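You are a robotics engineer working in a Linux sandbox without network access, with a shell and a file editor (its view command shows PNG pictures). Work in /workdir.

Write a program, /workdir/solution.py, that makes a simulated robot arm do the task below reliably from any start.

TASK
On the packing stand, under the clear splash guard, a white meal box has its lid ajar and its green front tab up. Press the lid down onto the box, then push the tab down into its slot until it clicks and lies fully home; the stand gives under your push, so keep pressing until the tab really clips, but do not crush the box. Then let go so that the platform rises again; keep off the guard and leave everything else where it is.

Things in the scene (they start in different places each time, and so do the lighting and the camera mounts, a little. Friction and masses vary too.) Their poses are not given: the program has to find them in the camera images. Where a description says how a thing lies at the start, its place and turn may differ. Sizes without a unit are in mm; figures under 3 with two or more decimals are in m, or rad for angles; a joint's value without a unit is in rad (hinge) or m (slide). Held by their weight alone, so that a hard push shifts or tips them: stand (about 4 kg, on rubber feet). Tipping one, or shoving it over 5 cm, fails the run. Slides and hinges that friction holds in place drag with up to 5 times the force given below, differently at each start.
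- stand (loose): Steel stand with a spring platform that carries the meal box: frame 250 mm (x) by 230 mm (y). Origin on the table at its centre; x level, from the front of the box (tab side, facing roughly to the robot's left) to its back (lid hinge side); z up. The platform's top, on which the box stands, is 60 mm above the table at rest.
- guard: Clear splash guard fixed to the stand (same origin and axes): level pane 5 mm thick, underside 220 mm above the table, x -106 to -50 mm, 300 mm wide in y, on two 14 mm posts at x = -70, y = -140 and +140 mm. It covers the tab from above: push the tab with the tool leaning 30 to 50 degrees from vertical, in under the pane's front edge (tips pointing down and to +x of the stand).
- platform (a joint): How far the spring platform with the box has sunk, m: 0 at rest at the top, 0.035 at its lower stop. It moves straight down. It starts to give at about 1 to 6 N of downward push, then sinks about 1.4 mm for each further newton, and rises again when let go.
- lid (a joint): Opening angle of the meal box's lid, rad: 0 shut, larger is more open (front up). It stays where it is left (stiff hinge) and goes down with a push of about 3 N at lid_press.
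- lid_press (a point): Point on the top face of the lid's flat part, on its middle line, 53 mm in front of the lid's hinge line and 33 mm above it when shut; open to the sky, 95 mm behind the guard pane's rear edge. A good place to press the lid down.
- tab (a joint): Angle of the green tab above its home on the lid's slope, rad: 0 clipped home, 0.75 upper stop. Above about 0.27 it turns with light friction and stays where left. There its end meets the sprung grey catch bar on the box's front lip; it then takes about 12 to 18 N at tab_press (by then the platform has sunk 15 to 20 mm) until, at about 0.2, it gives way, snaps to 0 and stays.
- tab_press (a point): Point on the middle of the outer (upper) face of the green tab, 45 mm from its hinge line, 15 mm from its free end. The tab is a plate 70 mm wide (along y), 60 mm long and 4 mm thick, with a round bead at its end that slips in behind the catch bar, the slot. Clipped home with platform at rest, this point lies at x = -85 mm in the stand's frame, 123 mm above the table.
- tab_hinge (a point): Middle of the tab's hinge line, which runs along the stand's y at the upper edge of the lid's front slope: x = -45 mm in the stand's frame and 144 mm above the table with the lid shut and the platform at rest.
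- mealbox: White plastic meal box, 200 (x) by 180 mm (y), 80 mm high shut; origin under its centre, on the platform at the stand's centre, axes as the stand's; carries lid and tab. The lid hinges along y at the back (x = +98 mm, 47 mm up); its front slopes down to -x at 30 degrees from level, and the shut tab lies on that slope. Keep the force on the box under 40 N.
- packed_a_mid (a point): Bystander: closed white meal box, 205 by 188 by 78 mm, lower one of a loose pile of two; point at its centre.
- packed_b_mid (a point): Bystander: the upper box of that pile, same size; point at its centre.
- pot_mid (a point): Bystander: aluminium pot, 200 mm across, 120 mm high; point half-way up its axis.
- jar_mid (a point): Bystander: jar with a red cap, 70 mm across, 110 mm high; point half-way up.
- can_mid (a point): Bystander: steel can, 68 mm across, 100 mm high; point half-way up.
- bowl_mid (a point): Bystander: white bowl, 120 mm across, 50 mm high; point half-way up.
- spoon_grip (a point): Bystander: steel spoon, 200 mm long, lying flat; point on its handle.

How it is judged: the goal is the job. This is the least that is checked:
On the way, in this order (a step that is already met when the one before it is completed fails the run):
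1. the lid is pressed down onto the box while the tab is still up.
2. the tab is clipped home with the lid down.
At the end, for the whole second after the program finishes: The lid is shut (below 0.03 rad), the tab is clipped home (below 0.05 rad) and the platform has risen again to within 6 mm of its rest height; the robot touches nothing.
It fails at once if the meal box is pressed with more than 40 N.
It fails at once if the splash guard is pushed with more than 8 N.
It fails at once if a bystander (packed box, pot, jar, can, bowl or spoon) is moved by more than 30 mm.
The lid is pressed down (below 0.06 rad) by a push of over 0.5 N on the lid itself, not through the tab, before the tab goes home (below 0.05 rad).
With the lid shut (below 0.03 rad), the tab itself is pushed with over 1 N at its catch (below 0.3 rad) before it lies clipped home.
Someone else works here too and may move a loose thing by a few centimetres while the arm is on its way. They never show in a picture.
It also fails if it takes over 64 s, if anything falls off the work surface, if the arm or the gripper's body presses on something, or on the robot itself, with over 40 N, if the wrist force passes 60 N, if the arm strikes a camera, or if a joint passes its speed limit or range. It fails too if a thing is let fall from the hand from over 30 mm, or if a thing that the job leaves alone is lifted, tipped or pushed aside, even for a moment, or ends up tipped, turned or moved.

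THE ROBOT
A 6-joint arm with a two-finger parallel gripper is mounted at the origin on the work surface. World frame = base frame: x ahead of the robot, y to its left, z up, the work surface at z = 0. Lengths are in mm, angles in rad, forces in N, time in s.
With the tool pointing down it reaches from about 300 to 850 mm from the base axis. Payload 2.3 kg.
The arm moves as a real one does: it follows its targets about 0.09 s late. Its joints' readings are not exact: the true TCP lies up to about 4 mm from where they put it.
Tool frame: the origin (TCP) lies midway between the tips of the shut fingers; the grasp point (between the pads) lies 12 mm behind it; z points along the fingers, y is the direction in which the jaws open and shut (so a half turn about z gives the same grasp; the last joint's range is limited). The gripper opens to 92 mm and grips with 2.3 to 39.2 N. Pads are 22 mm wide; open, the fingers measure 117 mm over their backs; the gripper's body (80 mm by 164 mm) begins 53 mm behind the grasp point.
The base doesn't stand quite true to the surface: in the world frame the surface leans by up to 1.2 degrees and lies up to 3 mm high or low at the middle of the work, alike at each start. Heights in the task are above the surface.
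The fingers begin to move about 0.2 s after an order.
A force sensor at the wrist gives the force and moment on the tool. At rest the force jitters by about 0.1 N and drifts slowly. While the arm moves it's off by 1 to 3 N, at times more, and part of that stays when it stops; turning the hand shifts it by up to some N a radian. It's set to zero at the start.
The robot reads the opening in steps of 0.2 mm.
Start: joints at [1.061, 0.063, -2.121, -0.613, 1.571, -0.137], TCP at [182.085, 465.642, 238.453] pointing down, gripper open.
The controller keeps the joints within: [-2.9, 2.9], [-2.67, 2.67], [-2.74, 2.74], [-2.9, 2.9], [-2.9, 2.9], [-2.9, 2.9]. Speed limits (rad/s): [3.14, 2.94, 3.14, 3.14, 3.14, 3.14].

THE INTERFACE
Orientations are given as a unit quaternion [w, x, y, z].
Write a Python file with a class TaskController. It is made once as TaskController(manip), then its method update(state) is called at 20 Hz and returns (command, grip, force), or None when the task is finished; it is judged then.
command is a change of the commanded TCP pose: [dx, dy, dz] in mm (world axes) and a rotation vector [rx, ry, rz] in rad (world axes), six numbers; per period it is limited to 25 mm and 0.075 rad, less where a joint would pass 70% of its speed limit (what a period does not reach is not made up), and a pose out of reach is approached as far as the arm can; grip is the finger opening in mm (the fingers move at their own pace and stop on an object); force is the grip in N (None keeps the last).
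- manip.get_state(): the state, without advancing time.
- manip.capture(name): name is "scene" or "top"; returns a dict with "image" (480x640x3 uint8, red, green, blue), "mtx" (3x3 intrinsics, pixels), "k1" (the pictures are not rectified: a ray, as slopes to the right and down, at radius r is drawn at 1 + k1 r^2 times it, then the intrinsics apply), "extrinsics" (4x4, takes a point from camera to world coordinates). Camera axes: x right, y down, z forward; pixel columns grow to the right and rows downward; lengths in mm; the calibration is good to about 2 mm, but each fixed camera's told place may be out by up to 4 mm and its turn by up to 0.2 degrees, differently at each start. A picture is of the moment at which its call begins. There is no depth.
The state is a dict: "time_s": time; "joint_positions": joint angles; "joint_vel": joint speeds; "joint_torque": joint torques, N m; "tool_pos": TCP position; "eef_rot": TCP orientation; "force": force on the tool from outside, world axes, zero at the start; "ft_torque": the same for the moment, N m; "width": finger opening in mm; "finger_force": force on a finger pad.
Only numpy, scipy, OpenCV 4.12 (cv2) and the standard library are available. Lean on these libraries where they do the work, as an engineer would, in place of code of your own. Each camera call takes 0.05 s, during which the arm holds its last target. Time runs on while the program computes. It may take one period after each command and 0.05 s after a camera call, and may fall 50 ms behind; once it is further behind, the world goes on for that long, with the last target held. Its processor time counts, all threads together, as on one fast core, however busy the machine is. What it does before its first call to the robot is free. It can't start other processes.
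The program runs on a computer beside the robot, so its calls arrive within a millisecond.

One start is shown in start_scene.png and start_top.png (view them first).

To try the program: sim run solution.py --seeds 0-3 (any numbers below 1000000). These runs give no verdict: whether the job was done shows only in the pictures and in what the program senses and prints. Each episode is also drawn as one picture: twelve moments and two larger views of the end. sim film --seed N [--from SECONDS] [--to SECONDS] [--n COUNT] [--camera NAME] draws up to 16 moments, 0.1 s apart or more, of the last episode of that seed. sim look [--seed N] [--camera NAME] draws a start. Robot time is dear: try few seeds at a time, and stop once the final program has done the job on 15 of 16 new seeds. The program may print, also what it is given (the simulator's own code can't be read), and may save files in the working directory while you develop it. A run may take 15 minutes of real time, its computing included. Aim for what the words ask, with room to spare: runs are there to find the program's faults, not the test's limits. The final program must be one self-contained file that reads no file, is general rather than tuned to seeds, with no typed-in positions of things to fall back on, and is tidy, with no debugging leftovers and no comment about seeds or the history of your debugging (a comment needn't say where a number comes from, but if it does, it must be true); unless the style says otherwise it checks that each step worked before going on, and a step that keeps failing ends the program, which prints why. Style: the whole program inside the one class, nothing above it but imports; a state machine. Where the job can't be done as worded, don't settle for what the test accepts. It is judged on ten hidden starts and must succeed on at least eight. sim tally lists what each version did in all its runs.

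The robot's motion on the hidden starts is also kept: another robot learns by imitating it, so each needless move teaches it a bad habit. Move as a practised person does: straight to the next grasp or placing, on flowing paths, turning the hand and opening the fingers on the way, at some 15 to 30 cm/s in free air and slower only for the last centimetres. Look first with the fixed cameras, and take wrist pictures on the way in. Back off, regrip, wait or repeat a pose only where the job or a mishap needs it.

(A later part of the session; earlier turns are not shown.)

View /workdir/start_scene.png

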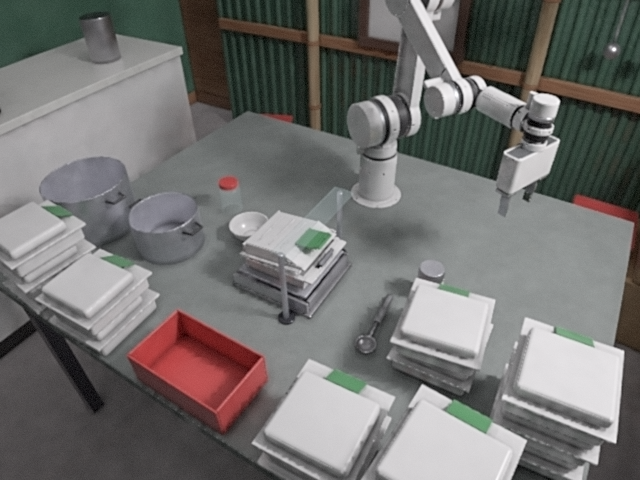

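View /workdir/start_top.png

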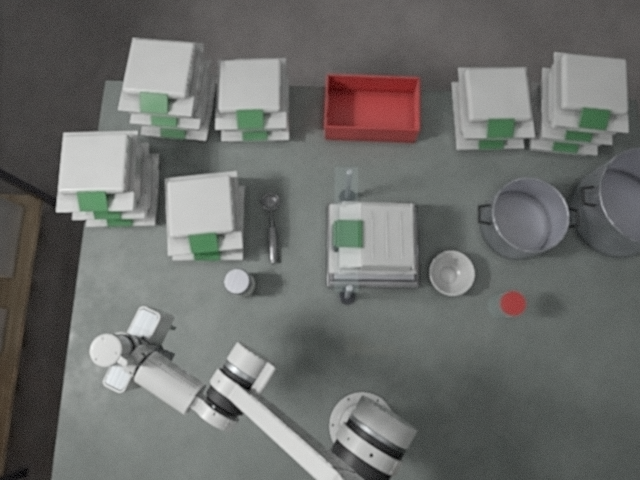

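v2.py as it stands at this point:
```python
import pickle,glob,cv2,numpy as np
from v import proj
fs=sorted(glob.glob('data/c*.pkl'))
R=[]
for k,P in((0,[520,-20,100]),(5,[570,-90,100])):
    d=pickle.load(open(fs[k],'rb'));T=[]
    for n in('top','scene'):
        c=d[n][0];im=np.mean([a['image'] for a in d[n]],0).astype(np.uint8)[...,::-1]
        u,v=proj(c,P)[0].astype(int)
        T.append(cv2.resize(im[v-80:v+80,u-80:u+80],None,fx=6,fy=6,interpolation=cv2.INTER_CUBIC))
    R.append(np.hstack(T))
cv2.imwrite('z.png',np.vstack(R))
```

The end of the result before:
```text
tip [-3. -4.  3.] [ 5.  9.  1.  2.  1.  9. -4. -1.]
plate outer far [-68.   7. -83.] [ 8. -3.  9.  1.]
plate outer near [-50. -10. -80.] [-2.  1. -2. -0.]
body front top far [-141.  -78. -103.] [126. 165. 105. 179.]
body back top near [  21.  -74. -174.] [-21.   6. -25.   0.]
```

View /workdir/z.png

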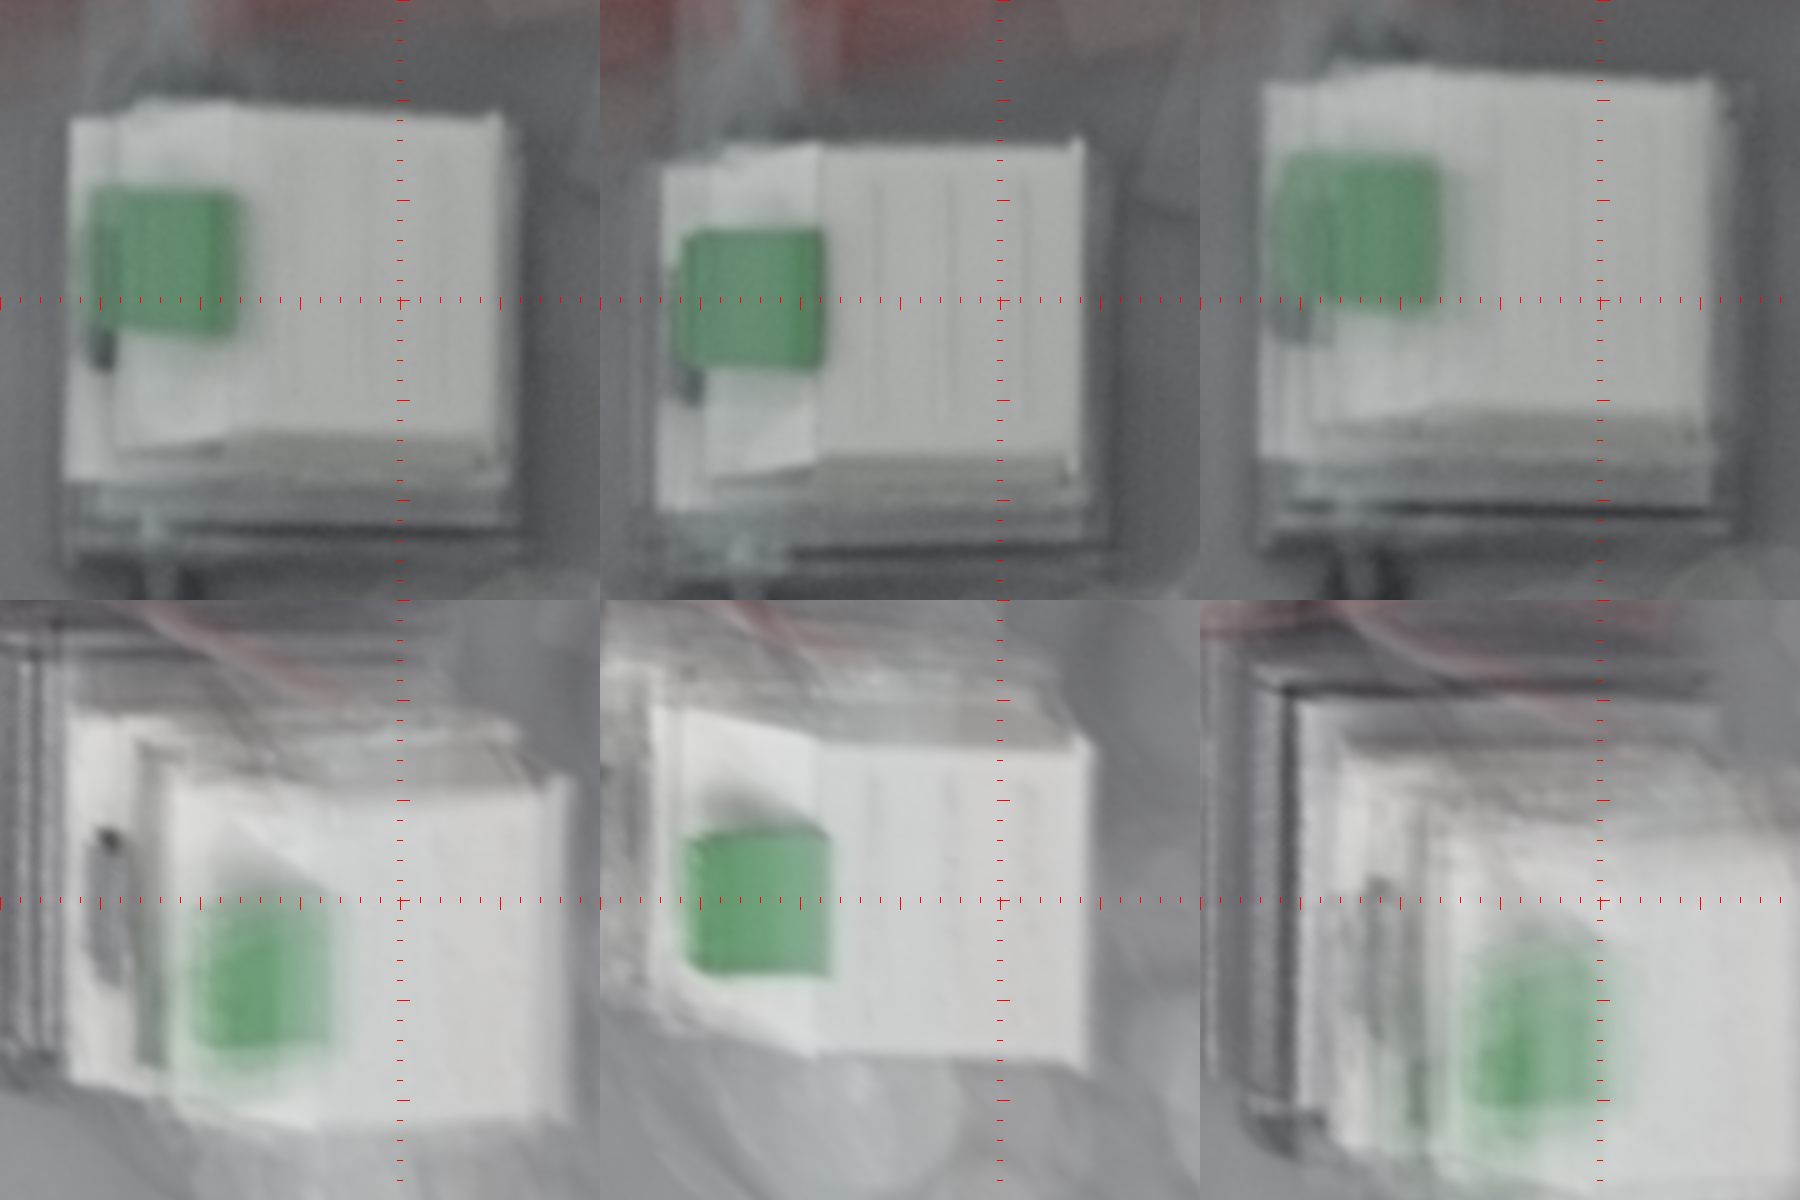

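```bash
cd /workdir; cat > solution.py <<'E'
import cv2
import numpy as np
from scipy.interpolate import BSpline
from scipy.ndimage import map_coordinates
from scipy.optimize import least_squares
from scipy.spatial.transform import Rotation


class TaskController:
    """Shuts the meal box's lid and clips its tab, both with the tips of the shut fingers.

    States: find -> reach_lid -> press_lid -> reach_tab -> press_tab -> let_go -> done.
    Each is a generator that yields one command per period and returns the next state.
    Lengths are in mm and, unless said otherwise, in the stand's frame.
    """

    PERIOD = 0.05
    TRIES = 3

    # The box. The tab's own frame has its origin on the hinge and the plate along -x.
    LID_HINGE = np.array([98.0, 0.0, 107.0])
    TAB_HINGE = np.array([-45.0, 0.0, 144.0])
    TAB_MIDDLE = np.array([-30.0, 0.0, 0.0])
    LID_PRESS = np.array([45.0, 0.0, 140.0])
    SLOPE = np.radians(30)

    # Edges sought in the pictures: part, two ends, samples, cameras that can see it.
    # Each runs anticlockwise, seen from above, round a face that is brighter
    # (for the tab: greener) than what lies beyond it.
    BOX, LID, TAB = range(3)
    BOTH = ("top", "scene")
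    EDGES = (
        (TAB, (3.5, -28, 0), (3.5, 28, 0), 10, BOTH),
        (TAB, (-6, 35.5, 0), (-52, 35.5, 0), 8, BOTH),
        (TAB, (-63.5, 26, 0), (-63.5, -26, 0), 10, BOTH),
        (TAB, (-52, -35.5, 0), (-6, -35.5, 0), 8, BOTH),
        (LID, (93, -65, 140), (93, 65, 140), 14, BOTH),
        (LID, (80, 77, 140), (-30, 77, 140), 12, BOTH),
        (LID, (-30, -77, 140), (80, -77, 140), 12, BOTH),
        (BOX, (-116, 82, 107), (-116, -82, 107), 16, BOTH),
        (BOX, (-101, 90, 60), (-101, -90, 60), 14, ("scene",)),
        (BOX, (80, 103, 60), (-90, 103, 60), 12, ("scene",)),
        (BOX, (-40, -103, 60), (90, -103, 60), 12, ("top",)),
    )

    # The fitted vector: the stand's pose in the world, the two hinge angles, and for
    # each camera a shift in pixels that takes up the error of its calibration.
    X, Y, Z, YAW, LID_ANGLE, TAB_ANGLE = range(6)
    SHIFT = {"top": slice(6, 8), "scene": slice(8, 10)}
    USUAL_FIT = np.array([0, 0, 0, -np.pi / 2, 0.15, 0.45, 0, 0, 0, 0])
    FIRST_SPREAD = np.array([100, 100, 2.5, 1, 0.2, 0.3, 1.3, 1.3, 1.3, 1.3])
    LATER_SPREAD = np.array([30, 30, 0.3, 0.3, 0.2, 0.3, 0.05, 0.05, 0.05, 0.05])

    # The hand.
    LEAN = np.radians(46)
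    HALF_PAD = 11.0
    GRIP_FORCE = 25.0
    SPEED, ACCELERATION = 280.0, 600.0
    TURN_SPEED, TURN_ACCELERATION = 1.35, 3.0
    TOUCH_SPEED = 40.0

    # The pushes, in N.
    LID_FORCE = 18.0
    TAB_FORCE_LIMIT = 27.0
    CLICK_DROP = 2.5

    class Failure(Exception):
        """The job cannot go on; the message says why."""

    def __init__(self, manip):
        self.manip = manip
        self.state = manip.get_state()
        self.position = np.array(self.state["tool_pos"], float)
        self.rotation = Rotation.from_quat(self.state["eef_rot"], scalar_first=True)
        self.samples = {name: self.edge_samples(name) for name in self.BOTH}
        self.fit = None
        self.tries = {}
        self.commands = self.run()

    def update(self, state):
        self.state = state
        command = next(self.commands, None)
        return None if command is None else (command, 0.0, self.GRIP_FORCE)

    # ------------------------------------------------------------------ vision

    def edge_samples(self, camera):
        """Points along the edges that a camera sees: part, place and unit direction."""
        parts, points, directions = [], [], []
        for part, start, end, count, cameras in self.EDGES:
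            if camera in cameras:
                along = np.subtract(end, start)
                parts += [part] * count
                points += list(np.linspace(start, end, count))
                directions += [along / np.linalg.norm(along)] * count
        return np.array(parts), np.array(points), np.array(directions)

    @staticmethod
    def pitch(points, angle):
        c, s = np.cos(angle), np.sin(angle)
        return points @ np.array([[c, 0, -s], [0, 1, 0], [s, 0, c]])

    def to_world(self, fit, points):
        c, s = np.cos(fit[self.YAW]), np.sin(fit[self.YAW])
        return points @ np.array([[c, s, 0], [-s, c, 0], [0, 0, 1]]) + fit[:3]

    def to_stand(self, point):
        return Rotation.from_euler("z", -self.fit[self.YAW]).apply(point - self.fit[:3])

    def articulate(self, fit, parts, points):
        """Moves points of the box, the lid and the tab to where the hinge angles put them."""
        on_tab, on_lid = np.equal(parts, self.TAB), np.not_equal(parts, self.BOX)
        tab = self.pitch(points, fit[self.TAB_ANGLE] - self.SLOPE) + self.TAB_HINGE
        points = np.where(on_tab[..., None], tab, points)
        lid = self.pitch(points - self.LID_HINGE, fit[self.LID_ANGLE]) + self.LID_HINGE
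        return np.where(on_lid[..., None], lid, points)

    def project(self, view, fit, parts, points):
        world = self.to_world(fit, self.articulate(fit, parts, points))
        local = (world - view["extrinsics"][:3, 3]) @ view["extrinsics"][:3, :3]
        slopes = local[..., :2] / local[..., 2:]
        slopes = slopes * (1 + view["k1"] * (slopes ** 2).sum(-1, keepdims=True))
        pixels = slopes * view["mtx"].diagonal()[:2] + view["mtx"][:2, 2]
        return pixels + fit[self.SHIFT[view["name"]]]

    @staticmethod
    def back_project(view, pixel, height):
        """The world point at the given height that is drawn at a pixel."""
        distortion = np.array([view["k1"], 0, 0, 0])
        slopes = cv2.undistortPoints(np.array([[pixel]], float), view["mtx"], distortion)
        ray = view["extrinsics"][:3, :3] @ np.append(slopes, 1)
        eye = view["extrinsics"][:3, 3]
        return eye + ray * (height - eye[2]) / ray[2]

    def capture(self, name):
        view = dict(self.manip.capture(name), name=name)
        red, green, blue = cv2.split(cv2.GaussianBlur(view["image"].astype(np.float32), (5, 5), 0.8))
        view["grey"] = (red + green + blue) / 3
        view["green"] = green - (red + blue) / 2
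        return view

    def green_patches(self, view):
        """Middles, in pixels, of the green patches that are about as large as a tab."""
        mask = (view["green"] > 0.1 * view["grey"] + 8).astype(np.uint8)
        _, _, stats, middles = cv2.connectedComponentsWithStats(mask)
        areas = stats[:, cv2.CC_STAT_AREA]
        return middles[(areas > 200) & (areas < 1500)]

    def moved_onto(self, view, fit, pixel):
        """The fit, slid over the table until the middle of its tab is drawn at a pixel."""
        tab = self.to_world(fit, self.articulate(fit, self.TAB, self.TAB_MIDDLE))
        seen = self.back_project(view, pixel - fit[self.SHIFT[view["name"]]], tab[2])
        moved = fit.copy()
        moved[:2] += (seen - tab)[:2]
        return moved

    def match_edges(self, view, fit, reach):
        """Seeks each edge sample up to reach pixels across its edge."""
        parts, points, directions = self.samples[view["name"]]
        pixels = self.project(view, fit, parts, points)
        along = self.project(view, fit, parts, points + directions) - pixels
        outward = along[:, ::-1] * [-1, 1] / np.linalg.norm(along, axis=1, keepdims=True)
        steps = np.arange(-reach, reach + 0.1, 0.25)
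        lines = pixels[:, None] + steps[:, None] * outward[:, None]

        def profile(offset):
            at = (lines + offset * outward[:, None]).transpose(2, 0, 1)[::-1]
            grey, green = (map_coordinates(view[key], at, order=1) for key in ("grey", "green"))
            return np.where((parts == self.TAB)[:, None], 2 * green, grey)

        fall = profile(-0.75) - profile(0.75)
        best = (fall * (1 - 0.5 * (steps / reach) ** 2)).argmax(axis=1)
        rows = np.arange(len(best))
        found = (fall[rows, best] > 6) & (np.abs(steps[best]) < reach - 0.3)
        return parts[found], points[found], lines[rows, best][found], outward[found]

    def misfit(self, view, fit, match):
        parts, points, pixels, outward = match
        return ((self.project(view, fit, parts, points) - pixels) * outward).sum(axis=1)

    def refine(self, views, fit, expected, spread, reaches):
        """Pulls the model's edges onto those in the pictures, held near the expected fit."""
        for reach in reaches:
            matches = [self.match_edges(view, fit, reach) for view in views]

            def residuals(trial):
                errors = np.concatenate([self.misfit(v, trial, m) for v, m in zip(views, matches)])
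                softened = errors / (1 + (errors / (0.2 * reach)) ** 2) ** 0.25
                return np.append(softened, (trial - expected) / spread)

            fit = least_squares(residuals, fit, method="lm", x_scale="jac", ftol=1e-2).x
        return fit

    def support(self, view, fit):
        """The shares of all edge samples, and of the tab's, that a picture bears out."""
        parts = self.samples[view["name"]][0]
        match = self.match_edges(view, fit, 3)
        good = match[0][np.abs(self.misfit(view, fit, match)) < 1.2]
        return len(good) / len(parts), np.sum(good == self.TAB) / np.sum(parts == self.TAB)

    def turned_about_tab(self, fit, turn):
        turned = fit.copy()
        turned[self.YAW] += turn
        tab = self.articulate(fit, self.TAB, self.TAB_MIDDLE)
        turned[:3] += self.to_world(fit, tab) - self.to_world(turned, tab)
        return turned

    def search(self):
        """Tries each green patch, at several turns, as the tab of the box on the stand."""
        top, scene = views = [self.capture(name) for name in self.BOTH]
        guesses = [self.turned_about_tab(self.moved_onto(top, self.USUAL_FIT, pixel), turn)
                   for pixel in self.green_patches(top) for turn in np.linspace(-0.75, 0.75, 11)]
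        guesses.sort(key=lambda guess: -len(self.match_edges(top, guess, 3)[0]))
        for guess in guesses[:6]:
            expected = np.concatenate([guess[:2], self.USUAL_FIT[2:]])
            fit = self.refine(views, guess, expected, self.FIRST_SPREAD, (9, 6, 4, 3))
            if min(self.support(top, fit) + self.support(scene, fit)) > 0.6:
                return fit
        return None

    def look(self, *cameras):
        """Brings the fit up to date, as the stand may have been moved; False if not seen."""
        views = [self.capture(name) for name in cameras]
        guesses = [(self.fit, (5, 3))]
        for view in views:
            for pixel in self.green_patches(view):
                moved = self.moved_onto(view, self.fit, pixel)
                if np.linalg.norm(moved[:2] - self.fit[:2]) < 90:
                    guesses.append((moved, (9, 6, 4, 3)))
        for guess, reaches in guesses:
            fit = self.refine(views, guess, guess, self.LATER_SPREAD, reaches)
            if max(min(self.support(view, fit)) for view in views) > 0.6:
                self.fit = fit
                return True
        return False

    def run(self):
        yield np.zeros(6)
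E
cat > off.py <<'E'
import pickle,glob,cv2,numpy as np,time,sys
from solution import TaskController as TC
np.set_printoptions(precision=3,suppress=True,linewidth=200)
cv2.setNumThreads(1)
class M:
    def __init__(s,d): s.d=d;s.k=0
    def get_state(s): return s.d['st']
    def capture(s,n): return s.d[n][s.k]
def overlay(t,v,fit,S=4):
    u,w=t.project(v,fit,0,np.array([-10,0,110.])).astype(int)
    z=cv2.resize(v['image'][w-75:w+75,u-75:u+75,::-1],None,fx=S,fy=S,interpolation=cv2.INTER_CUBIC)
    f=lambda q:((q-[u-75,w-75]+.5)*S-.5).round().astype(np.int32)
    p,P,_=t.samples[v['name']]
    for q in f(t.project(v,fit,p,P)): cv2.circle(z,tuple(map(int,q)),1,(0,0,255),-1)
    cv2.polylines(z,[f(t.project(v,fit,np.zeros(4),np.array([(-106,-150,222.5),(-50,-150,222.5),(-50,150,222.5),(-106,150,222.5)])))],True,(255,0,255),1)
    return z
if __name__=="__main__":
  R={};ims=[]
  for f in sorted(glob.glob('data/c*.pkl')):
    d=pickle.load(open(f,'rb'));t=TC(M(d));t0=time.process_time();fit=t.search();t1=time.process_time()-t0
    if fit is None: print(f,'none');continue
    vs=[t.capture(n) for n in t.BOTH];t.fit=fit;t.manip.k=1;t0=time.process_time();ok=t.look('scene')
    print(fit,np.array([t.support(v,fit) for v in vs]).ravel(),round(t1,3),ok,round(time.process_time()-t0,3),(t.fit-fit)[:6])
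    ims.append(np.vstack([overlay(t,v,fit) for v in vs]))
    for v in vs:
        m=t.match_edges(v,fit,3);e=t.misfit(v,fit,m)
        for i,(pt,a,b,n,cs) in enumerate(t.EDGES):
            k=[any(np.allclose(P,Q) for Q in np.linspace(a,b,n)) for P in m[1]]
            if any(k): R.setdefault((v['name'],i),[]).append((np.median(e[k]),sum(k)/n))
  for k,v in R.items(): print(k,np.array(v)[:,0].round(1),np.mean(v,0))
  cv2.imwrite('z.png',np.hstack([ims[i] for i in(0,2,5)]))
E
python3 off.py
```

View /workdir/z.png

```text
[568.307 -52.98   -0.028  -1.767   0.154   0.505   0.779  -0.865   1.025  -0.664] [1.    1.    0.914 1.   ] 0.283 True 0.04 [-0.038  0.108 -0.001 -0.     0.001  0.002]
[ 613.095 -101.717   -0.873   -1.797    0.112    0.528    0.23    -0.028    0.248   -0.367] [1.    1.    0.879 1.   ] 0.268 True 0.044 [0.09  0.197 0.005 0.    0.    0.009]
[598.844  95.656  -2.007  -1.515   0.122   0.435  -1.148   0.311  -1.056   0.486] [1.    1.    0.888 1.   ] 0.313 True 0.04 [ 0.183  0.025 -0.032 -0.001  0.004 -0.006]
[567.485 -81.216  -1.149  -1.856   0.16    0.434   1.232   0.387   0.745  -0.257] [1.   1.   0.94 1.  ] 0.32 True 0.057 [ 0.249  0.296  0.022 -0.004  0.006 -0.012]
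[543.916  31.999  -0.786  -1.731   0.176   0.482  -0.421  -0.057  -0.288  -0.685] [0.951 1.    0.991 1.   ] 0.384 True 0.041 [ 0.243  0.254 -0.001 -0.005  0.004 -0.004]
[ 622.013 -127.846   -0.557   -1.206    0.152    0.473   -0.684    0.207   -0.762   -0.253] [0.99  1.    0.871 1.   ] 0.192 True 0.045 [-0.049  0.053  0.001 -0.001 -0.003  0.032]
[606.843  94.524  -0.685  -1.945   0.139   0.529   0.376  -0.389   0.75   -0.588] [0.941 1.    0.948 1.   ] 0.289 True 0.059 [ 0.159  0.079 -0.002 -0.007  0.003 -0.006]
[515.549 -99.414   0.649  -1.495   0.135   0.525  -0.142  -0.442  -0.073  -0.883] [1.    1.    0.888 1.   ] 0.34 True 0.045 [ 0.103  0.105  0.006 -0.005  0.002  0.01 ]
('top', 0) [-0.5 -0.8 -0.5 -0.5 -0.5 -0.5 -0.8 -0.5] [-0.563  1.   ]
('top', 1) [0.5 0.5 0.5 0.5 0.3 0.5 0.5 0.7] [0.5 1. ]
('top', 2) [-0.7 -0.7 -0.5 -1.  -0.7 -0.5 -0.7 -0.9] [-0.734  1.   ]
('top', 3) [0.2 0.2 0.2 0.2 0.  0.  0.  0.1] [0.141 1.   ]
('top', 4) [0.3 0.2 0.3 0.2 0.3 0.3 0.2 0.3] [0.25 1.  ]
('top', 5) [-0.1  0.3 -0.5  0.2  0.2 -0.8  0.2 -0.8] [-0.141  1.   ]
('top', 6) [ 0.   0.2 -0.7  0.1  0.  -0.7  0.  -0.7] [-0.234  0.948]
('top', 7) [0.1 0.  0.2 0.2 0.3 0.3 0.5 0.3] [0.234 0.953]
('top', 10) [0.4 0.2 0.4 0.5 0.5 0.3 0.5 0.3] [0.375 0.99 ]
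('scene', 0) [-0.2 -0.1 -0.5 -0.2 -0.4 -0.1 -0.2 -0.2] [-0.266  1.   ]
('scene', 1) [ 0.1  0.  -0.3 -0.1  0.3 -0.1 -0.1  0.1] [-0.016  1.   ]
('scene', 2) [0.  0.  0.  0.  0.  0.2 0.  0. ] [0.031 1.   ]
('scene', 3) [0.3 0.3 0.  0.3 0.1 0.1 0.2 0.2] [0.187 1.   ]
('scene', 4) [ 0.  -0.2  0.3 -0.5  0.   0.   0.  -0.2] [-0.094  1.   ]
('scene', 5) [-0.2 -0.1 -2.5 -0.2  0.  -0.5 -0.3 -0.1] [-0.5    0.792]
('scene', 6) [ 0.   0.7  0.  -0.4  0.1 -0.3 -0.2  0. ] [0.   0.74]
('scene', 7) [ 0.1  0.  -0.2 -0.1  0.3 -0.2  0.3  0. ] [0.    0.891]
('scene', 8) [-0.5 -0.5  0.5 -0.4 -0.5  0.2 -0.5 -0.1] [-0.219  1.   ]
('scene', 9) [0.9 0.5 0.2 0.5 0.1 0.2 0.9 0. ] [0.422 0.969]
```

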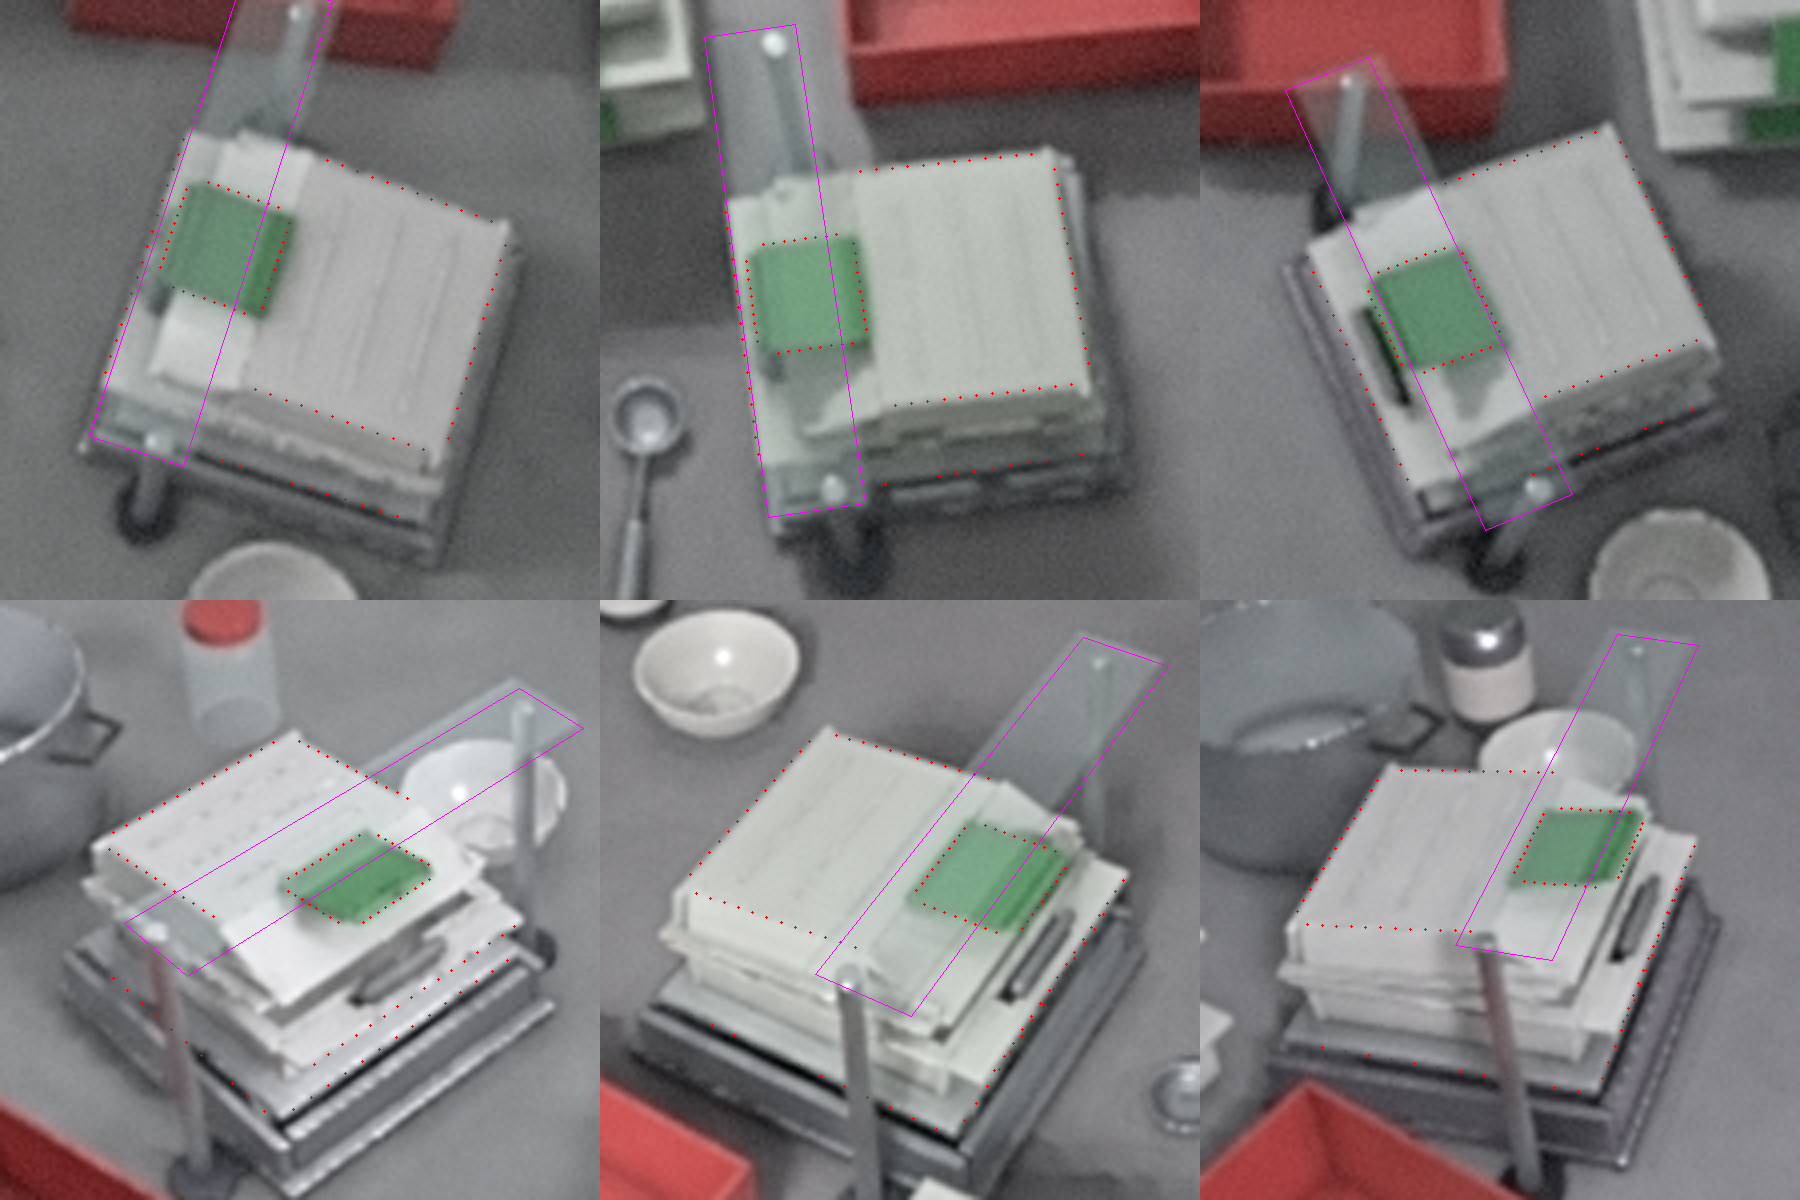

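```bash
cd /workdir; cat > ba.py <<'E'
from off import *
from scipy.optimize import least_squares
class T2(TC):
    EDGES=TC.EDGES+((0,(-106,145,222.5),(-106,100,222.5),8,("top",)),(0,(-50,100,222.5),(-50,145,222.5),8,("top",)),
      (0,(-106,-110,222.5),(-106,-145,222.5),8,("scene",)),(0,(-50,-145,222.5),(-50,-100,222.5),8,("scene",)))
S=[]
for f in sorted(glob.glob('data/c*.pkl')):
    d=pickle.load(open(f,'rb'));t=TC(M(d));fit=t.search();t=T2(M(d));vs=[t.capture(n) for n in t.BOTH];o=[]
    for v in vs:
        v['grey']=v['grey']*1.5
        m=t.match_edges(v,fit,3);idx=np.zeros(len(m[0]),int)
        for i,(pt,a,b,n,cs) in enumerate(t.EDGES):
            idx[[any(np.allclose(P,Q) for Q in np.linspace(a,b,n)) for P in m[1]]]=i
        o.append((v,m,idx))
    S.append((fit,o))
n=len(TC.EDGES);ax=np.array([[1,0,0] if e[1][0]==e[2][0] else [0,1,0] for e in T2.EDGES])
def res(q):
    h=np.r_[q[:n],0,0,0,0];z=np.r_[q[n:2*n],0,0,0,0];r=[q[:n]/6,q[n:2*n]/2,[(h[1]+h[3])*5,(h[5]+h[6])*5,(h[9]+h[10])*5],z[4:7]*3,z[8:11]*3]
    for k,(f0,o) in enumerate(S):
        f=q[2*n+10*k:][:10];r.append(((f-t.USUAL_FIT)/t.FIRST_SPREAD)[2:]*.5)
        for v,m,i in o: r.append(t.misfit(v,f,(m[0],m[1]+ax[i]*h[i,None]+np.outer(z[i],[0,0,1]),m[2],m[3])))
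    return np.concatenate(r)
r=least_squares(res,np.r_[np.zeros(2*n),np.concatenate([s[0] for s in S])],loss='soft_l1',f_scale=.4,x_scale='jac')
for i,e in enumerate(TC.EDGES): print(e,(np.array(e[1])@ax[i]+r.x[i]).round(1),(e[1][2]+r.x[n+i]).round(1))
print(r.x[2*n:].reshape(-1,10),np.median(abs(r.fun)))
E
python3 ba.py
```

```text
(2, (3.5, -28, 0), (3.5, 28, 0), 10, ('top', 'scene')) 1.7 0.8
(2, (-6, 35.5, 0), (-52, 35.5, 0), 8, ('top', 'scene')) 34.8 -0.5
(2, (-63.5, 26, 0), (-63.5, -26, 0), 10, ('top', 'scene')) -68.7 0.3
(2, (-52, -35.5, 0), (-6, -35.5, 0), 8, ('top', 'scene')) -34.9 0.5
(1, (93, -65, 140), (93, 65, 140), 14, ('top', 'scene')) 88.4 139.9
(1, (80, 77, 140), (-30, 77, 140), 12, ('top', 'scene')) 77.3 140.0
(1, (-30, -77, 140), (80, -77, 140), 12, ('top', 'scene')) -77.2 140.0
(0, (-116, 82, 107), (-116, -82, 107), 16, ('top', 'scene')) -119.8 105.6
(0, (-101, 90, 60), (-101, -90, 60), 14, ('scene',)) -106.4 59.8
(0, (80, 103, 60), (-90, 103, 60), 12, ('scene',)) 101.8 59.9
(0, (-40, -103, 60), (90, -103, 60), 12, ('top',)) -101.8 60.0
[[ 566.735  -57.405    2.229   -1.766    0.133    0.571    0.59    -0.921    0.953   -0.013]
 [ 612.552 -105.662    1.84    -1.795    0.092    0.591    0.225    0.482    0.303    0.088]
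 [ 598.047   92.126   -0.317   -1.515    0.108    0.511   -0.878    0.175   -1.697    1.168]
 [ 568.092  -82.732    0.873   -1.854    0.14     0.502    2.125    1.307    0.316   -0.653]
 [ 544.836   27.523    1.083   -1.729    0.154    0.551   -0.508    0.702   -0.04    -0.723]
 [ 622.944 -128.805    2.233   -1.208    0.126    0.584    0.479    0.287   -1.944    0.165]
 [ 605.741   89.251    0.732   -1.945    0.118    0.594   -0.11    -0.059    1.328   -0.332]
 [ 515.687 -101.942    5.235   -1.498    0.11     0.607    0.498   -0.029   -0.781    0.02 ]] 0.163965849741392
```

```bash
cd /workdir; python3 - <<'E'
s=open('solution.py').read()
a=s.index("        (TAB, (3.5");b=s.index("    )\n\n    # The fitted")
s=s[:a]+'''        (TAB, (2, -28, 0.5), (2, 28, 0.5), 10, BOTH),
        (TAB, (-8, 35, 0), (-54, 35, 0), 8, BOTH),
        (TAB, (-68, 26, 0), (-68, -26, 0), 10, BOTH),
        (TAB, (-54, -35, 0), (-8, -35, 0), 8, BOTH),
        (LID, (89, -65, 140), (89, 65, 140), 14, BOTH),
        (LID, (76, 77.2, 140), (-34, 77.2, 140), 12, BOTH),
        (LID, (-34, -77.2, 140), (76, -77.2, 140), 12, BOTH),
        (BOX, (-119.3, 82, 105.6), (-119.3, -82, 105.6), 16, BOTH),
        (BOX, (-106, 90, 60), (-106, -90, 60), 14, ("scene",)),
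        (BOX, (80, 102, 60), (-90, 102, 60), 12, ("scene",)),
        (BOX, (-40, -102, 60), (90, -102, 60), 12, ("top",)),
'''+s[b:]
s=s.replace("[-30.0, 0.0, 0.0]","[-33.0, 0.0, 0.0]").replace("0.15, 0.45, 0,","0.13, 0.55, 0,")
s=s.replace("    LID_PRESS = np.array([45.0, 0.0, 140.0])\n","    LID_PRESS = np.array([45.0, 0.0, 140.0])\n    TAB_PUSH_X = -91.0\n")
s=s.replace("TOUCH_SPEED = 40.0","TOUCH_SPEED = 50.0").replace("TAB_FORCE_LIMIT = 27.0","TAB_FORCE_LIMIT = 25.0").replace("    CLICK_DROP = 2.5\n","    CLICK_DROP = 2.5\n    BUMP_FORCE = 8.0\n")
s=s.replace("        self.fit = None\n","        self.fit = self.aim = self.aim_rate = self.pose = None\n")
s=s[:s.index("    def run(self):")]+'''    def glance(self):
        return self.look("scene") or self.look("top")

    # ------------------------------------------------------------------ motion
    # A pose is (x, y, z, turn, lean): the TCP in the stand's frame, the hand's turn about
    # the vertical and its lean. At turn 0 the camera bracket on the hand is on the side
    # of -x, so that it hangs below the leaning hand, away from the guard.

    def move_to(self, pose):
        """The command for a pose; the frame it is taken in glides after the latest fit."""
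        self.aim_rate += 0.12 * (self.fit - self.aim) - 0.6 * self.aim_rate
        self.aim += self.aim_rate
        self.pose = np.array(pose, float)
        position = self.to_world(self.aim, self.pose[:3])
        rotation = Rotation.from_euler("ZYX", [self.aim[self.YAW] + pose[3], -pose[4], np.pi])
        step, turn = position - self.position, (rotation * self.rotation.inv()).as_rotvec()
        step *= 24 / max(24, np.linalg.norm(step))
        turn *= 0.074 / max(0.074, np.linalg.norm(turn))
        self.position = self.position + step
        self.rotation = Rotation.from_rotvec(turn) * self.rotation
        return np.concatenate([step, turn])

    def path(self, corners, end_speed=0.0):
        """One pose per period along a smooth curve from the present pose past the corners."""
        corners = np.vstack([self.pose, corners])
        degree = min(3, len(corners) - 1)
        knots = np.pad(np.linspace(0, 1, len(corners) - degree + 1), degree, mode="edge")
        poses = BSpline(knots, corners, degree)(np.linspace(0, 1, 300))

        # Turning counts as travel, scaled so that both keep to their top speeds.
        steps = np.diff(poses, axis=0)
        lengths = np.maximum(np.linalg.norm(steps[:, :3], axis=1),
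                             np.linalg.norm(steps[:, 3:], axis=1) * self.SPEED / self.TURN_SPEED)
        lengths += 1e-6
        bends = np.linalg.norm(np.diff(steps[:, :3] / lengths[:, None], axis=0), axis=1) / lengths[1:]
        limits = np.minimum(self.SPEED ** 2, self.ACCELERATION / (bends + 1e-9))
        limits = np.concatenate([[0], limits, [end_speed ** 2]])
        gain = 2 * self.ACCELERATION * np.append(0, np.cumsum(lengths))
        rising = np.minimum.accumulate(limits - gain) + gain
        falling = np.minimum.accumulate((limits + gain)[::-1])[::-1] - gain
        speeds = np.sqrt(np.maximum(np.minimum(rising, falling), 0))
        times = np.append(0, np.cumsum(2 * lengths / (speeds[1:] + speeds[:-1])))
        ticks = np.linspace(0, times[-1], int(times[-1] / self.PERIOD) + 2)[1:]
        return np.column_stack([np.interp(ticks, times, column) for column in poses.T])

    def follow(self, poses, leaving=False):
        """Moves along poses, and gives up at a knock unless it is leaving a push."""
        for pose in poses:
            if not leaving and np.linalg.norm(self.state["force"]) > self.BUMP_FORCE:
                raise self.Failure("the hand ran into something")
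            yield self.move_to(pose)

    def sink(self, speed):
        return self.move_to(self.pose - [0, 0, speed * self.PERIOD, 0, 0])

    def push_speed(self, force, limit):
        """Slows as the force nears its limit, since the arm follows late."""
        return np.clip(4 * (limit - force), 10, self.TOUCH_SPEED)

    def leaning(self, x, z):
        """The leaning pose that puts the lower edge of the fingertips at (x, z)."""
        return (x + self.HALF_PAD * np.cos(self.LEAN), 0, z + self.HALF_PAD * np.sin(self.LEAN),
                0, self.LEAN)

    # ------------------------------------------------------------------ states

    def run(self):
        step = self.find
        try:
            while step is not None:
                step = yield from step()
        except self.Failure as failure:
            print(f"Stopped: {failure}.")

    def count_failure(self, reason):
        self.tries[reason] = self.tries.get(reason, 0) + 1
        if self.tries[reason] >= self.TRIES:
            raise self.Failure(reason)
        print(f"Trying again: {reason}.")

    def find(self):
        self.fit = self.search()
        if self.fit is None:
            self.count_failure("the box on the stand was not found")
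            yield np.zeros(6)
            return self.find
        self.aim, self.aim_rate = self.fit.copy(), np.zeros_like(self.fit)
        # Only the clockwise way round keeps the last joint within its range.
        turn = (self.rotation.as_euler("ZYX")[0] - self.fit[self.YAW]) % (2 * np.pi)
        self.pose = np.append(self.to_stand(self.position), [turn, 0])
        return self.reach_lid

    def reach_lid(self):
        """Arcs over the guard to just above the lid, turning the hand on the way."""
        x, _, z = self.articulate(self.fit, self.LID, self.LID_PRESS)
        above = np.array([x, 0, 290, 0, 0])
        corners = [(x, 0, z + 70, 0, 0), (x, 0, z + 12, 0, 0)]
        if self.pose[0] < 0:
            corners[:0] = [self.pose + share * (above - self.pose) for share in (0.3, 0.7, 1)]
            corners[0][2] = corners[1][2] = above[2]
        poses = self.path(corners, self.TOUCH_SPEED)
        yield from self.follow(poses[:-18])
        self.glance()
        yield from self.follow(poses[-18:])
        return self.press_lid

    def press_lid(self):
        """Pushes harder than the stiffest hinge needs; the platform gives once the lid is shut."""
        zero = self.state["force"][2]
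        while (force := self.state["force"][2] - zero) < self.LID_FORCE:
            if self.pose[2] < self.LID_PRESS[2] - 40:
                break
            yield self.sink(self.push_speed(force, self.LID_FORCE))
        return self.reach_tab

    def reach_tab(self):
        """Rises, checks the lid, then leans over the guard and comes in under its front edge."""
        x = self.LID_PRESS[0]
        poses = self.path([(x, 0, 170, 0, 0), (x, 0, 265, 0, 0),
                           (-70, 0, 275, 0, 0.6 * self.LEAN), self.leaning(-160, 265),
                           self.leaning(-135, 195), self.leaning(self.TAB_PUSH_X, 175),
                           self.leaning(self.TAB_PUSH_X, 152)], self.TOUCH_SPEED)
        risen = np.argmax(poses[:, 2] > 215)
        yield from self.follow(poses[:risen], leaving=True)
        self.glance()
        yield from self.follow(poses[risen:-16])
        self.glance()
        yield from self.follow(poses[-16:])
        return self.press_tab

    def press_tab(self):
        """Pushes until the force falls away at the click, then a little further to seat the tab."""
        zero, peak = self.state["force"][2], 0.0
        while (force := self.state["force"][2] - zero) < self.TAB_FORCE_LIMIT and self.pose[2] > 88:
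            peak = max(peak, force)
            if peak > 7 and force < peak - self.CLICK_DROP:
                for speed in (25, 20, 15, 5):
                    yield self.sink(speed)
                break
            yield self.sink(self.push_speed(force, self.TAB_FORCE_LIMIT - 5))
        return self.let_go

    def let_go(self):
        """Lifts off, backs out from under the guard and checks the result."""
        yield from self.follow(self.path([self.leaning(self.TAB_PUSH_X, 140),
                                          self.leaning(-150, 190)]), leaving=True)
        self.look(*self.BOTH)
        return None
'''
open('solution.py','w').write(s)
E
cat > mk.py <<'E'
# dev build: the solution plus logging
s=open('solution.py').read().replace('class TaskController:','class Base:')
s+='''
import pickle,time,os
class TaskController(Base):
    def __init__(s,m):
        super().__init__(m);s.log=[];s.views=[];s.ev=[];np.set_printoptions(precision=3,suppress=True,linewidth=200)
    def capture(s,n):
        v=super().capture(n);s.views.append({k:v[k] for k in('image','mtx','k1','extrinsics','name')});s.last=v;return v
    def search(s):
        f=super().search();print('search',f);s.ev.append((len(s.views),f));return f
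    def look(s,*c):
        t=time.process_time();old=s.fit.copy();ok=super().look(*c);s.ev.append((len(s.views),s.fit))
        print('t=%.2f'%s.state['time_s'],c,ok,'d',(s.fit-old)[:4],'lid/tab',s.fit[4:6],np.round(s.support(s.last,s.fit),2),'cpu %.3f'%(time.process_time()-t));return ok
    def update(s,st):
        r=super().update(st)
        g=s.commands.gi_yieldfrom
        if s.fit is not None: s.log.append((g.__name__ if g else '',st['time_s'],s.pose.copy(),s.to_stand(st['tool_pos']),st['force'],st['joint_positions'],st['tool_pos']))
        if r is None:
            h=int(s.views[0]['extrinsics'][0,3]*1000);print('id',h)
            for n in('press_lid','press_tab'):
                print(n,' '.join('%.0f:%.1f'%(l[3][2],l[4][2]) for i,l in enumerate(s.log) if l[0]==n or (i>3 and s.log[i-3][0]==n)))
            pickle.dump((s.log,s.views,s.ev),open(f'logs/{h}.pkl','wb'))
        return r
'''
open('dev.py','w').write(s)
E
cat > clr.py <<'E'
import numpy as np
from off import *
d=pickle.load(open('data/c0_187387.pkl','rb'));t=TC(M(d));t.glance=lambda:True;t.look=lambda *a:True
t.state=dict(d['st']);P=[]
for st in(t.find,t.reach_lid,lambda:(t.sink(50) for _ in range(17)),t.reach_tab,lambda:(t.sink(50) for _ in range(22)),t.let_go):
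    n=len(P)
    for c in st(): P.append(np.r_[t.pose,np.linalg.norm(c[:3])*20,np.linalg.norm(c[3:])*20])
    print((len(P)-n)/20)
P=np.array(P)
from scipy.spatial.transform import Rotation as Ro
def box(a,b): return np.stack(np.meshgrid(*[np.linspace(i,j,16) for i,j in zip(a,b)]),-1).reshape(-1,3)
parts=dict(fing=box((-12,-20,-80),(12,20,0)),body=box((-30,-70,-175),(30,70,-76)),stated=box((-40,-82,-175),(40,82,-65)),cam=box((-70,-18,-95),(-28,18,-60)))
for n,Q in parts.items():
    D=[]
    for p in P:
        q=Ro.from_euler('ZYX',[p[3],-p[4],np.pi]).apply(Q)+p[:3];D.append(np.linalg.norm(q-np.clip(q,[-106,-150,220],[-50,150,225]),axis=1).min())
    i=np.argmin(D);print(n,round(D[i],1),P[i])
print(P[::3].round(1))
E
python3 clr.py
```

```text
0.0
3.3
0.85
2.3
1.1
0.9
fing 5.1 [-95.686   0.    186.541   0.      0.803 205.13    0.   ]
body 11.2 [-83.359   0.    149.913   0.      0.803  50.      0.   ]
stated 0.0 [-83.359   0.    149.913   0.      0.803  50.      0.   ]
cam 26.1 [ 46.195   0.    162.82    0.      0.002 217.758   0.025]
[[-435.2 -478.9  238.2    3.     0.    43.5    0.2]
 [-428.4 -472.2  240.6    2.9    0.   104.8    0.4]
 [-411.5 -455.5  246.4    2.8    0.   192.7    0.8]
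 [-385.4 -429.8  254.6    2.7    0.   275.7    1.2]
 [-356.2 -401.   262.8    2.5    0.   278.8    1.2]
 [-326.9 -372.   270.     2.3    0.   278.8    1.2]
 [-297.4 -343.   276.2    2.1    0.   278.8    1.2]
 [-267.9 -313.8  281.2    1.9    0.   278.8    1.2]
 [-238.2 -284.5  285.     1.8    0.   278.8    1.2]
 [-208.5 -255.2  287.6    1.6    0.   278.8    1.2]
 [-178.8 -225.9  289.2    1.4    0.   278.8    1.2]
 [-149.  -196.5  289.9    1.2    0.   278.8    1.2]
 [-119.2 -167.1  290.     1.     0.   278.8    1.2]
 [ -89.5 -137.7  289.9    0.9    0.   278.8    1.2]
 [ -59.7 -108.3  289.5    0.7    0.   278.8    1.2]
 [ -30.   -79.   287.8    0.5    0.   278.8    1.2]
 [  -0.4  -49.8  283.2    0.3    0.   278.8    1.2]
 [  25.   -24.7  272.3    0.2    0.   221.6    0.9]
 [  39.8  -10.1  254.6    0.1    0.   175.6    0.5]
 [  47.7   -2.3  225.7    0.     0.   234.4    0.2]
 [  49.9   -0.2  190.     0.     0.   213.4    0. ]
 [  50.    -0.   167.     0.     0.   124.     0. ]
 [  50.     0.   156.5    0.     0.    50.     0. ]
 [  50.     0.   149.     0.     0.    50.     0. ]
 [  50.     0.   141.5    0.     0.    50.     0. ]
 [  50.     0.   134.     0.     0.    50.     0. ]
 [  50.     0.   126.5    0.     0.    50.     0. ]
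 [  50.     0.   119.     0.     0.    50.     0. ]
 [  49.8    0.   119.4    0.     0.    30.9    0. ]
 [  48.5    0.   134.6    0.     0.   130.4    0. ]
 [  46.2    0.   162.8    0.     0.   217.8    0. ]
 [  41.3    0.   202.2    0.     0.   275.5    0.2]
 [  30.2    0.   236.1    0.     0.1  209.5    0.4]
 [  11.8    0.   255.9    0.     0.1  185.7    0.6]
 [ -20.1    0.   268.4    0.     0.3  257.5    1. ]
 [ -61.1    0.   272.8    0.     0.4  275.6    1.1]
 [-100.1    0.   273.     0.     0.6  237.9    1. ]
 [-126.4    0.   267.7    0.     0.7  150.5    0.6]
 [-137.4    0.   256.2    0.     0.8  101.9    0.3]
 [-136.3    0.   235.7    0.     0.8  164.5    0.1]
 [-120.3    0.   209.3    0.     0.8  217.3    0. ]
 [ -95.7    0.   186.5    0.     0.8  205.1    0. ]
 [ -84.3    0.   167.7    0.     0.8  121.6    0. ]
 [ -83.4    0.   157.4    0.     0.8   50.     0. ]
 [ -83.4    0.   149.9    0.     0.8   50.     0. ]
 [ -83.4    0.   142.4    0.     0.8   50.     0. ]
 [ -83.4    0.   134.9    0.     0.8   50.     0. ]
 [ -83.4    0.   127.4    0.     0.8   50.     0. ]
 [ -83.4    0.   119.9    0.     0.8   50.     0. ]
 [ -83.4    0.   112.4    0.     0.8   50.     0. ]
 [ -83.4    0.   104.9    0.     0.8   50.     0. ]
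 [ -83.7    0.   111.2    0.     0.8   70.     0. ]
 [ -88.     0.   129.6    0.     0.8  154.     0. ]
 [-103.2    0.   157.1    0.     0.8  238.1    0. ]
 [-123.8    0.   180.9    0.     0.8  182.1    0. ]
 [-137.6    0.   193.8    0.     0.8   98.     0. ]
 [-142.4    0.   197.9    0.     0.8   14.4    0. ]]
```

```bash
cd /workdir; python3 - <<'E'
s=open('solution.py').read()
s=s.replace("    TAB_PUSH_X = -91.0\n","""    # The fingertips come down near the tab's end, which keeps the hand off the guard,
    # and move in to the pressing point before the tab meets its catch: (x, z) of each.
    TAB_ENTRY, TAB_CATCH = (-102.0, 162.0), (-91.0, 136.0)
""")
s=s.replace('''self.leaning(-160, 265),
                           self.leaning(-135, 195), self.leaning(self.TAB_PUSH_X, 175),
                           self.leaning(self.TAB_PUSH_X, 152)], self.TOUCH_SPEED)''','''self.leaning(-180, 275),
                           self.leaning(-150, 200), self.leaning(-110, 174),
                           self.leaning(*self.TAB_ENTRY)], self.TOUCH_SPEED)''')
s=s.replace('''                    yield self.sink(speed)
                break
            yield self.sink(self.push_speed(force, self.TAB_FORCE_LIMIT - 5))''','''                    yield self.sink_leaning(speed)
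                break
            yield self.sink_leaning(self.push_speed(force, self.TAB_FORCE_LIMIT - 5))''')
s=s.replace('''    # ------------------------------------------------------------------ states''','''    def sink_leaning(self, speed):
        z = self.pose[2] - self.HALF_PAD * np.sin(self.LEAN) - speed * self.PERIOD
        xs, zs = zip(self.TAB_CATCH, self.TAB_ENTRY)
        return self.move_to(self.leaning(np.interp(z, zs, xs), z))

    # ------------------------------------------------------------------ states''')
s=s.replace('''[self.leaning(self.TAB_PUSH_X, 140),
                                          self.leaning(-150, 190)]''','''[self.leaning(self.TAB_CATCH[0], 135),
                                          self.leaning(-145, 195)]''')
open('solution.py','w').write(s)
E
sed -i 's/t.sink(50) for _ in range(22)/t.sink_leaning(50) for _ in range(26)/; s/^print(P\[::3\].*//' clr.py; python3 clr.py; mkdir -p logs; python3 mk.py; sim run dev.py --seeds 1-2
```

```text
0.0
3.3
0.85
2.35
1.3
0.9
fing 14.9 [-109.038    0.     185.484    0.       0.803  179.742    0.   ]
body 11.6 [-83.782   0.    144.913   0.      0.803  54.291   0.   ]
stated 0.0 [-85.897   0.    149.913   0.      0.803  54.291   0.   ]
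cam 26.1 [ 46.199   0.    162.765   0.      0.002 217.484   0.025]
seed 1: ran (10.55 s)
  peaks (forces smoothed over 0.04 s; joint_speed as a share of its limit): {'wrist_N': 25.02, 'joint_speed': 0.38}
  printed:
    search [599.328  92.119  -1.247  -1.516   0.112   0.491  -1.066   0.61   -1.184   0.634]
    t=2.20 ('scene',) True d [ 0.078 -0.067 -0.019 -0.002] lid/tab [0.111 0.5  ] [0.89 1.  ] cpu 0.061
    t=5.05 ('scene',) True d [ 0.093  0.006 -0.011  0.002] lid/tab [0.017 0.519] [0.87 1.  ] cpu 0.096
    t=6.05 ('scene',) True d [-0.236  0.095 -0.016 -0.004] lid/tab [0.013 0.503] [0.9 1. ] cpu 0.074
    t=9.15 ('top', 'scene') True d [ 0.09  -0.424 -0.029  0.005] lid/tab [ 0.017 -0.009] [0.87 1.  ] cpu 0.185
    id 191330
    press_lid 163:-0.1 159:-0.7 156:-0.8 155:-0.0 154:0.1 152:0.7 149:0.6 147:7.2 144:8.2 142:8.8 139:9.8 138:10.4 136:11.3 134:12.1 133:12.2 132:13.6 131:13.6 130:13.9 129:14.8 128:14.8 128:15.8 127:16.1 127:16.3 126:16.9 126:17.3 125:17.6 125:17.7 124:18.5 124:18.1 124:18.0
    press_tab 173:-0.9 170:-0.0 168:-0.3 166:-0.7 164:0.0 162:0.1 160:-0.3 157:1.4 155:2.6 152:3.3 150:3.0 147:3.2 145:3.2 142:6.9 140:7.5 138:9.1 136:10.5 134:12.3 132:13.3 130:13.3 129:14.1 128:14.7 127:14.7 126:12.7 125:2.2 124:8.3 123:10.2 122:11.4 121:12.3 120:12.1 120:12.3
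seed 2: ran (12.7 s)
  peaks (forces smoothed over 0.04 s; joint_speed as a share of its limit): {'wrist_N': 29.68, 'joint_speed': 0.37}
  printed:
    search [567.126 -57.134   0.624  -1.769   0.138   0.561   0.542  -0.949   1.008  -0.432]
    t=2.50 ('scene',) True d [ 0.048 -0.209 -0.009  0.002] lid/tab [0.137 0.561] [0.93 1.  ] cpu 0.058
    t=5.60 ('scene',) True d [-0.481  0.13  -0.008  0.   ] lid/tab [0.06  0.601] [0.91 1.  ] cpu 0.081
    t=6.65 ('scene',) True d [ 0.072 -0.072 -0.011  0.   ] lid/tab [0.053 0.605] [0.88 1.  ] cpu 0.074
    t=11.30 ('top', 'scene') True d [-0.525 -1.167 -0.173  0.002] lid/tab [0.015 0.134] [0.77 0.69] cpu 0.129
    id 187387
    press_lid 164:-0.4 160:-0.1 158:-0.0 156:0.6 155:0.1 153:0.5 150:0.8 148:1.0 145:4.3 142:5.9 139:7.7 137:9.0 135:10.1 133:11.5 131:12.7 130:13.6 129:13.9 128:14.3 127:14.6 127:14.9 126:15.5 125:15.7 125:15.9 124:16.2 124:16.3 124:16.7 123:16.5 123:16.6 122:16.7 122:17.0 121:17.2 121:17.0 120:17.6 120:17.3 120:17.3
    press_tab 173:-0.3 170:0.2 168:0.2 166:2.2 165:2.2 163:2.3 160:2.9 158:2.5 155:2.4 152:2.6 149:2.7 147:2.5 144:2.9 142:2.5 139:3.0 137:4.7 134:4.7 132:5.1 130:5.6 127:4.5 124:3.8 122:4.8 120:7.3 117:9.8 115:10.9 113:11.8 111:13.8 109:14.9 108:15.2 107:15.5 106:16.6 105:17.1 105:17.6 104:17.6 104:17.9 103:18.2 103:18.5 102:19.1 102:19.5 102:19.6 101:19.9 101:20.3 100:20.6 100:21.3 99:21.5 99:21.9 98:21.9 98:22.1 97:22.2 97:22.4 96:23.2 96:23.6 96:23.2 95:23.6 95:24.2 94:24.3 94:24.5 93:24.9 93:25.3 93:24.7
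seed 1 drawn, picture: /workdir/pics/film_11_1.png
seed 2 drawn, picture: /workdir/pics/film_11_2.png
2 run
```

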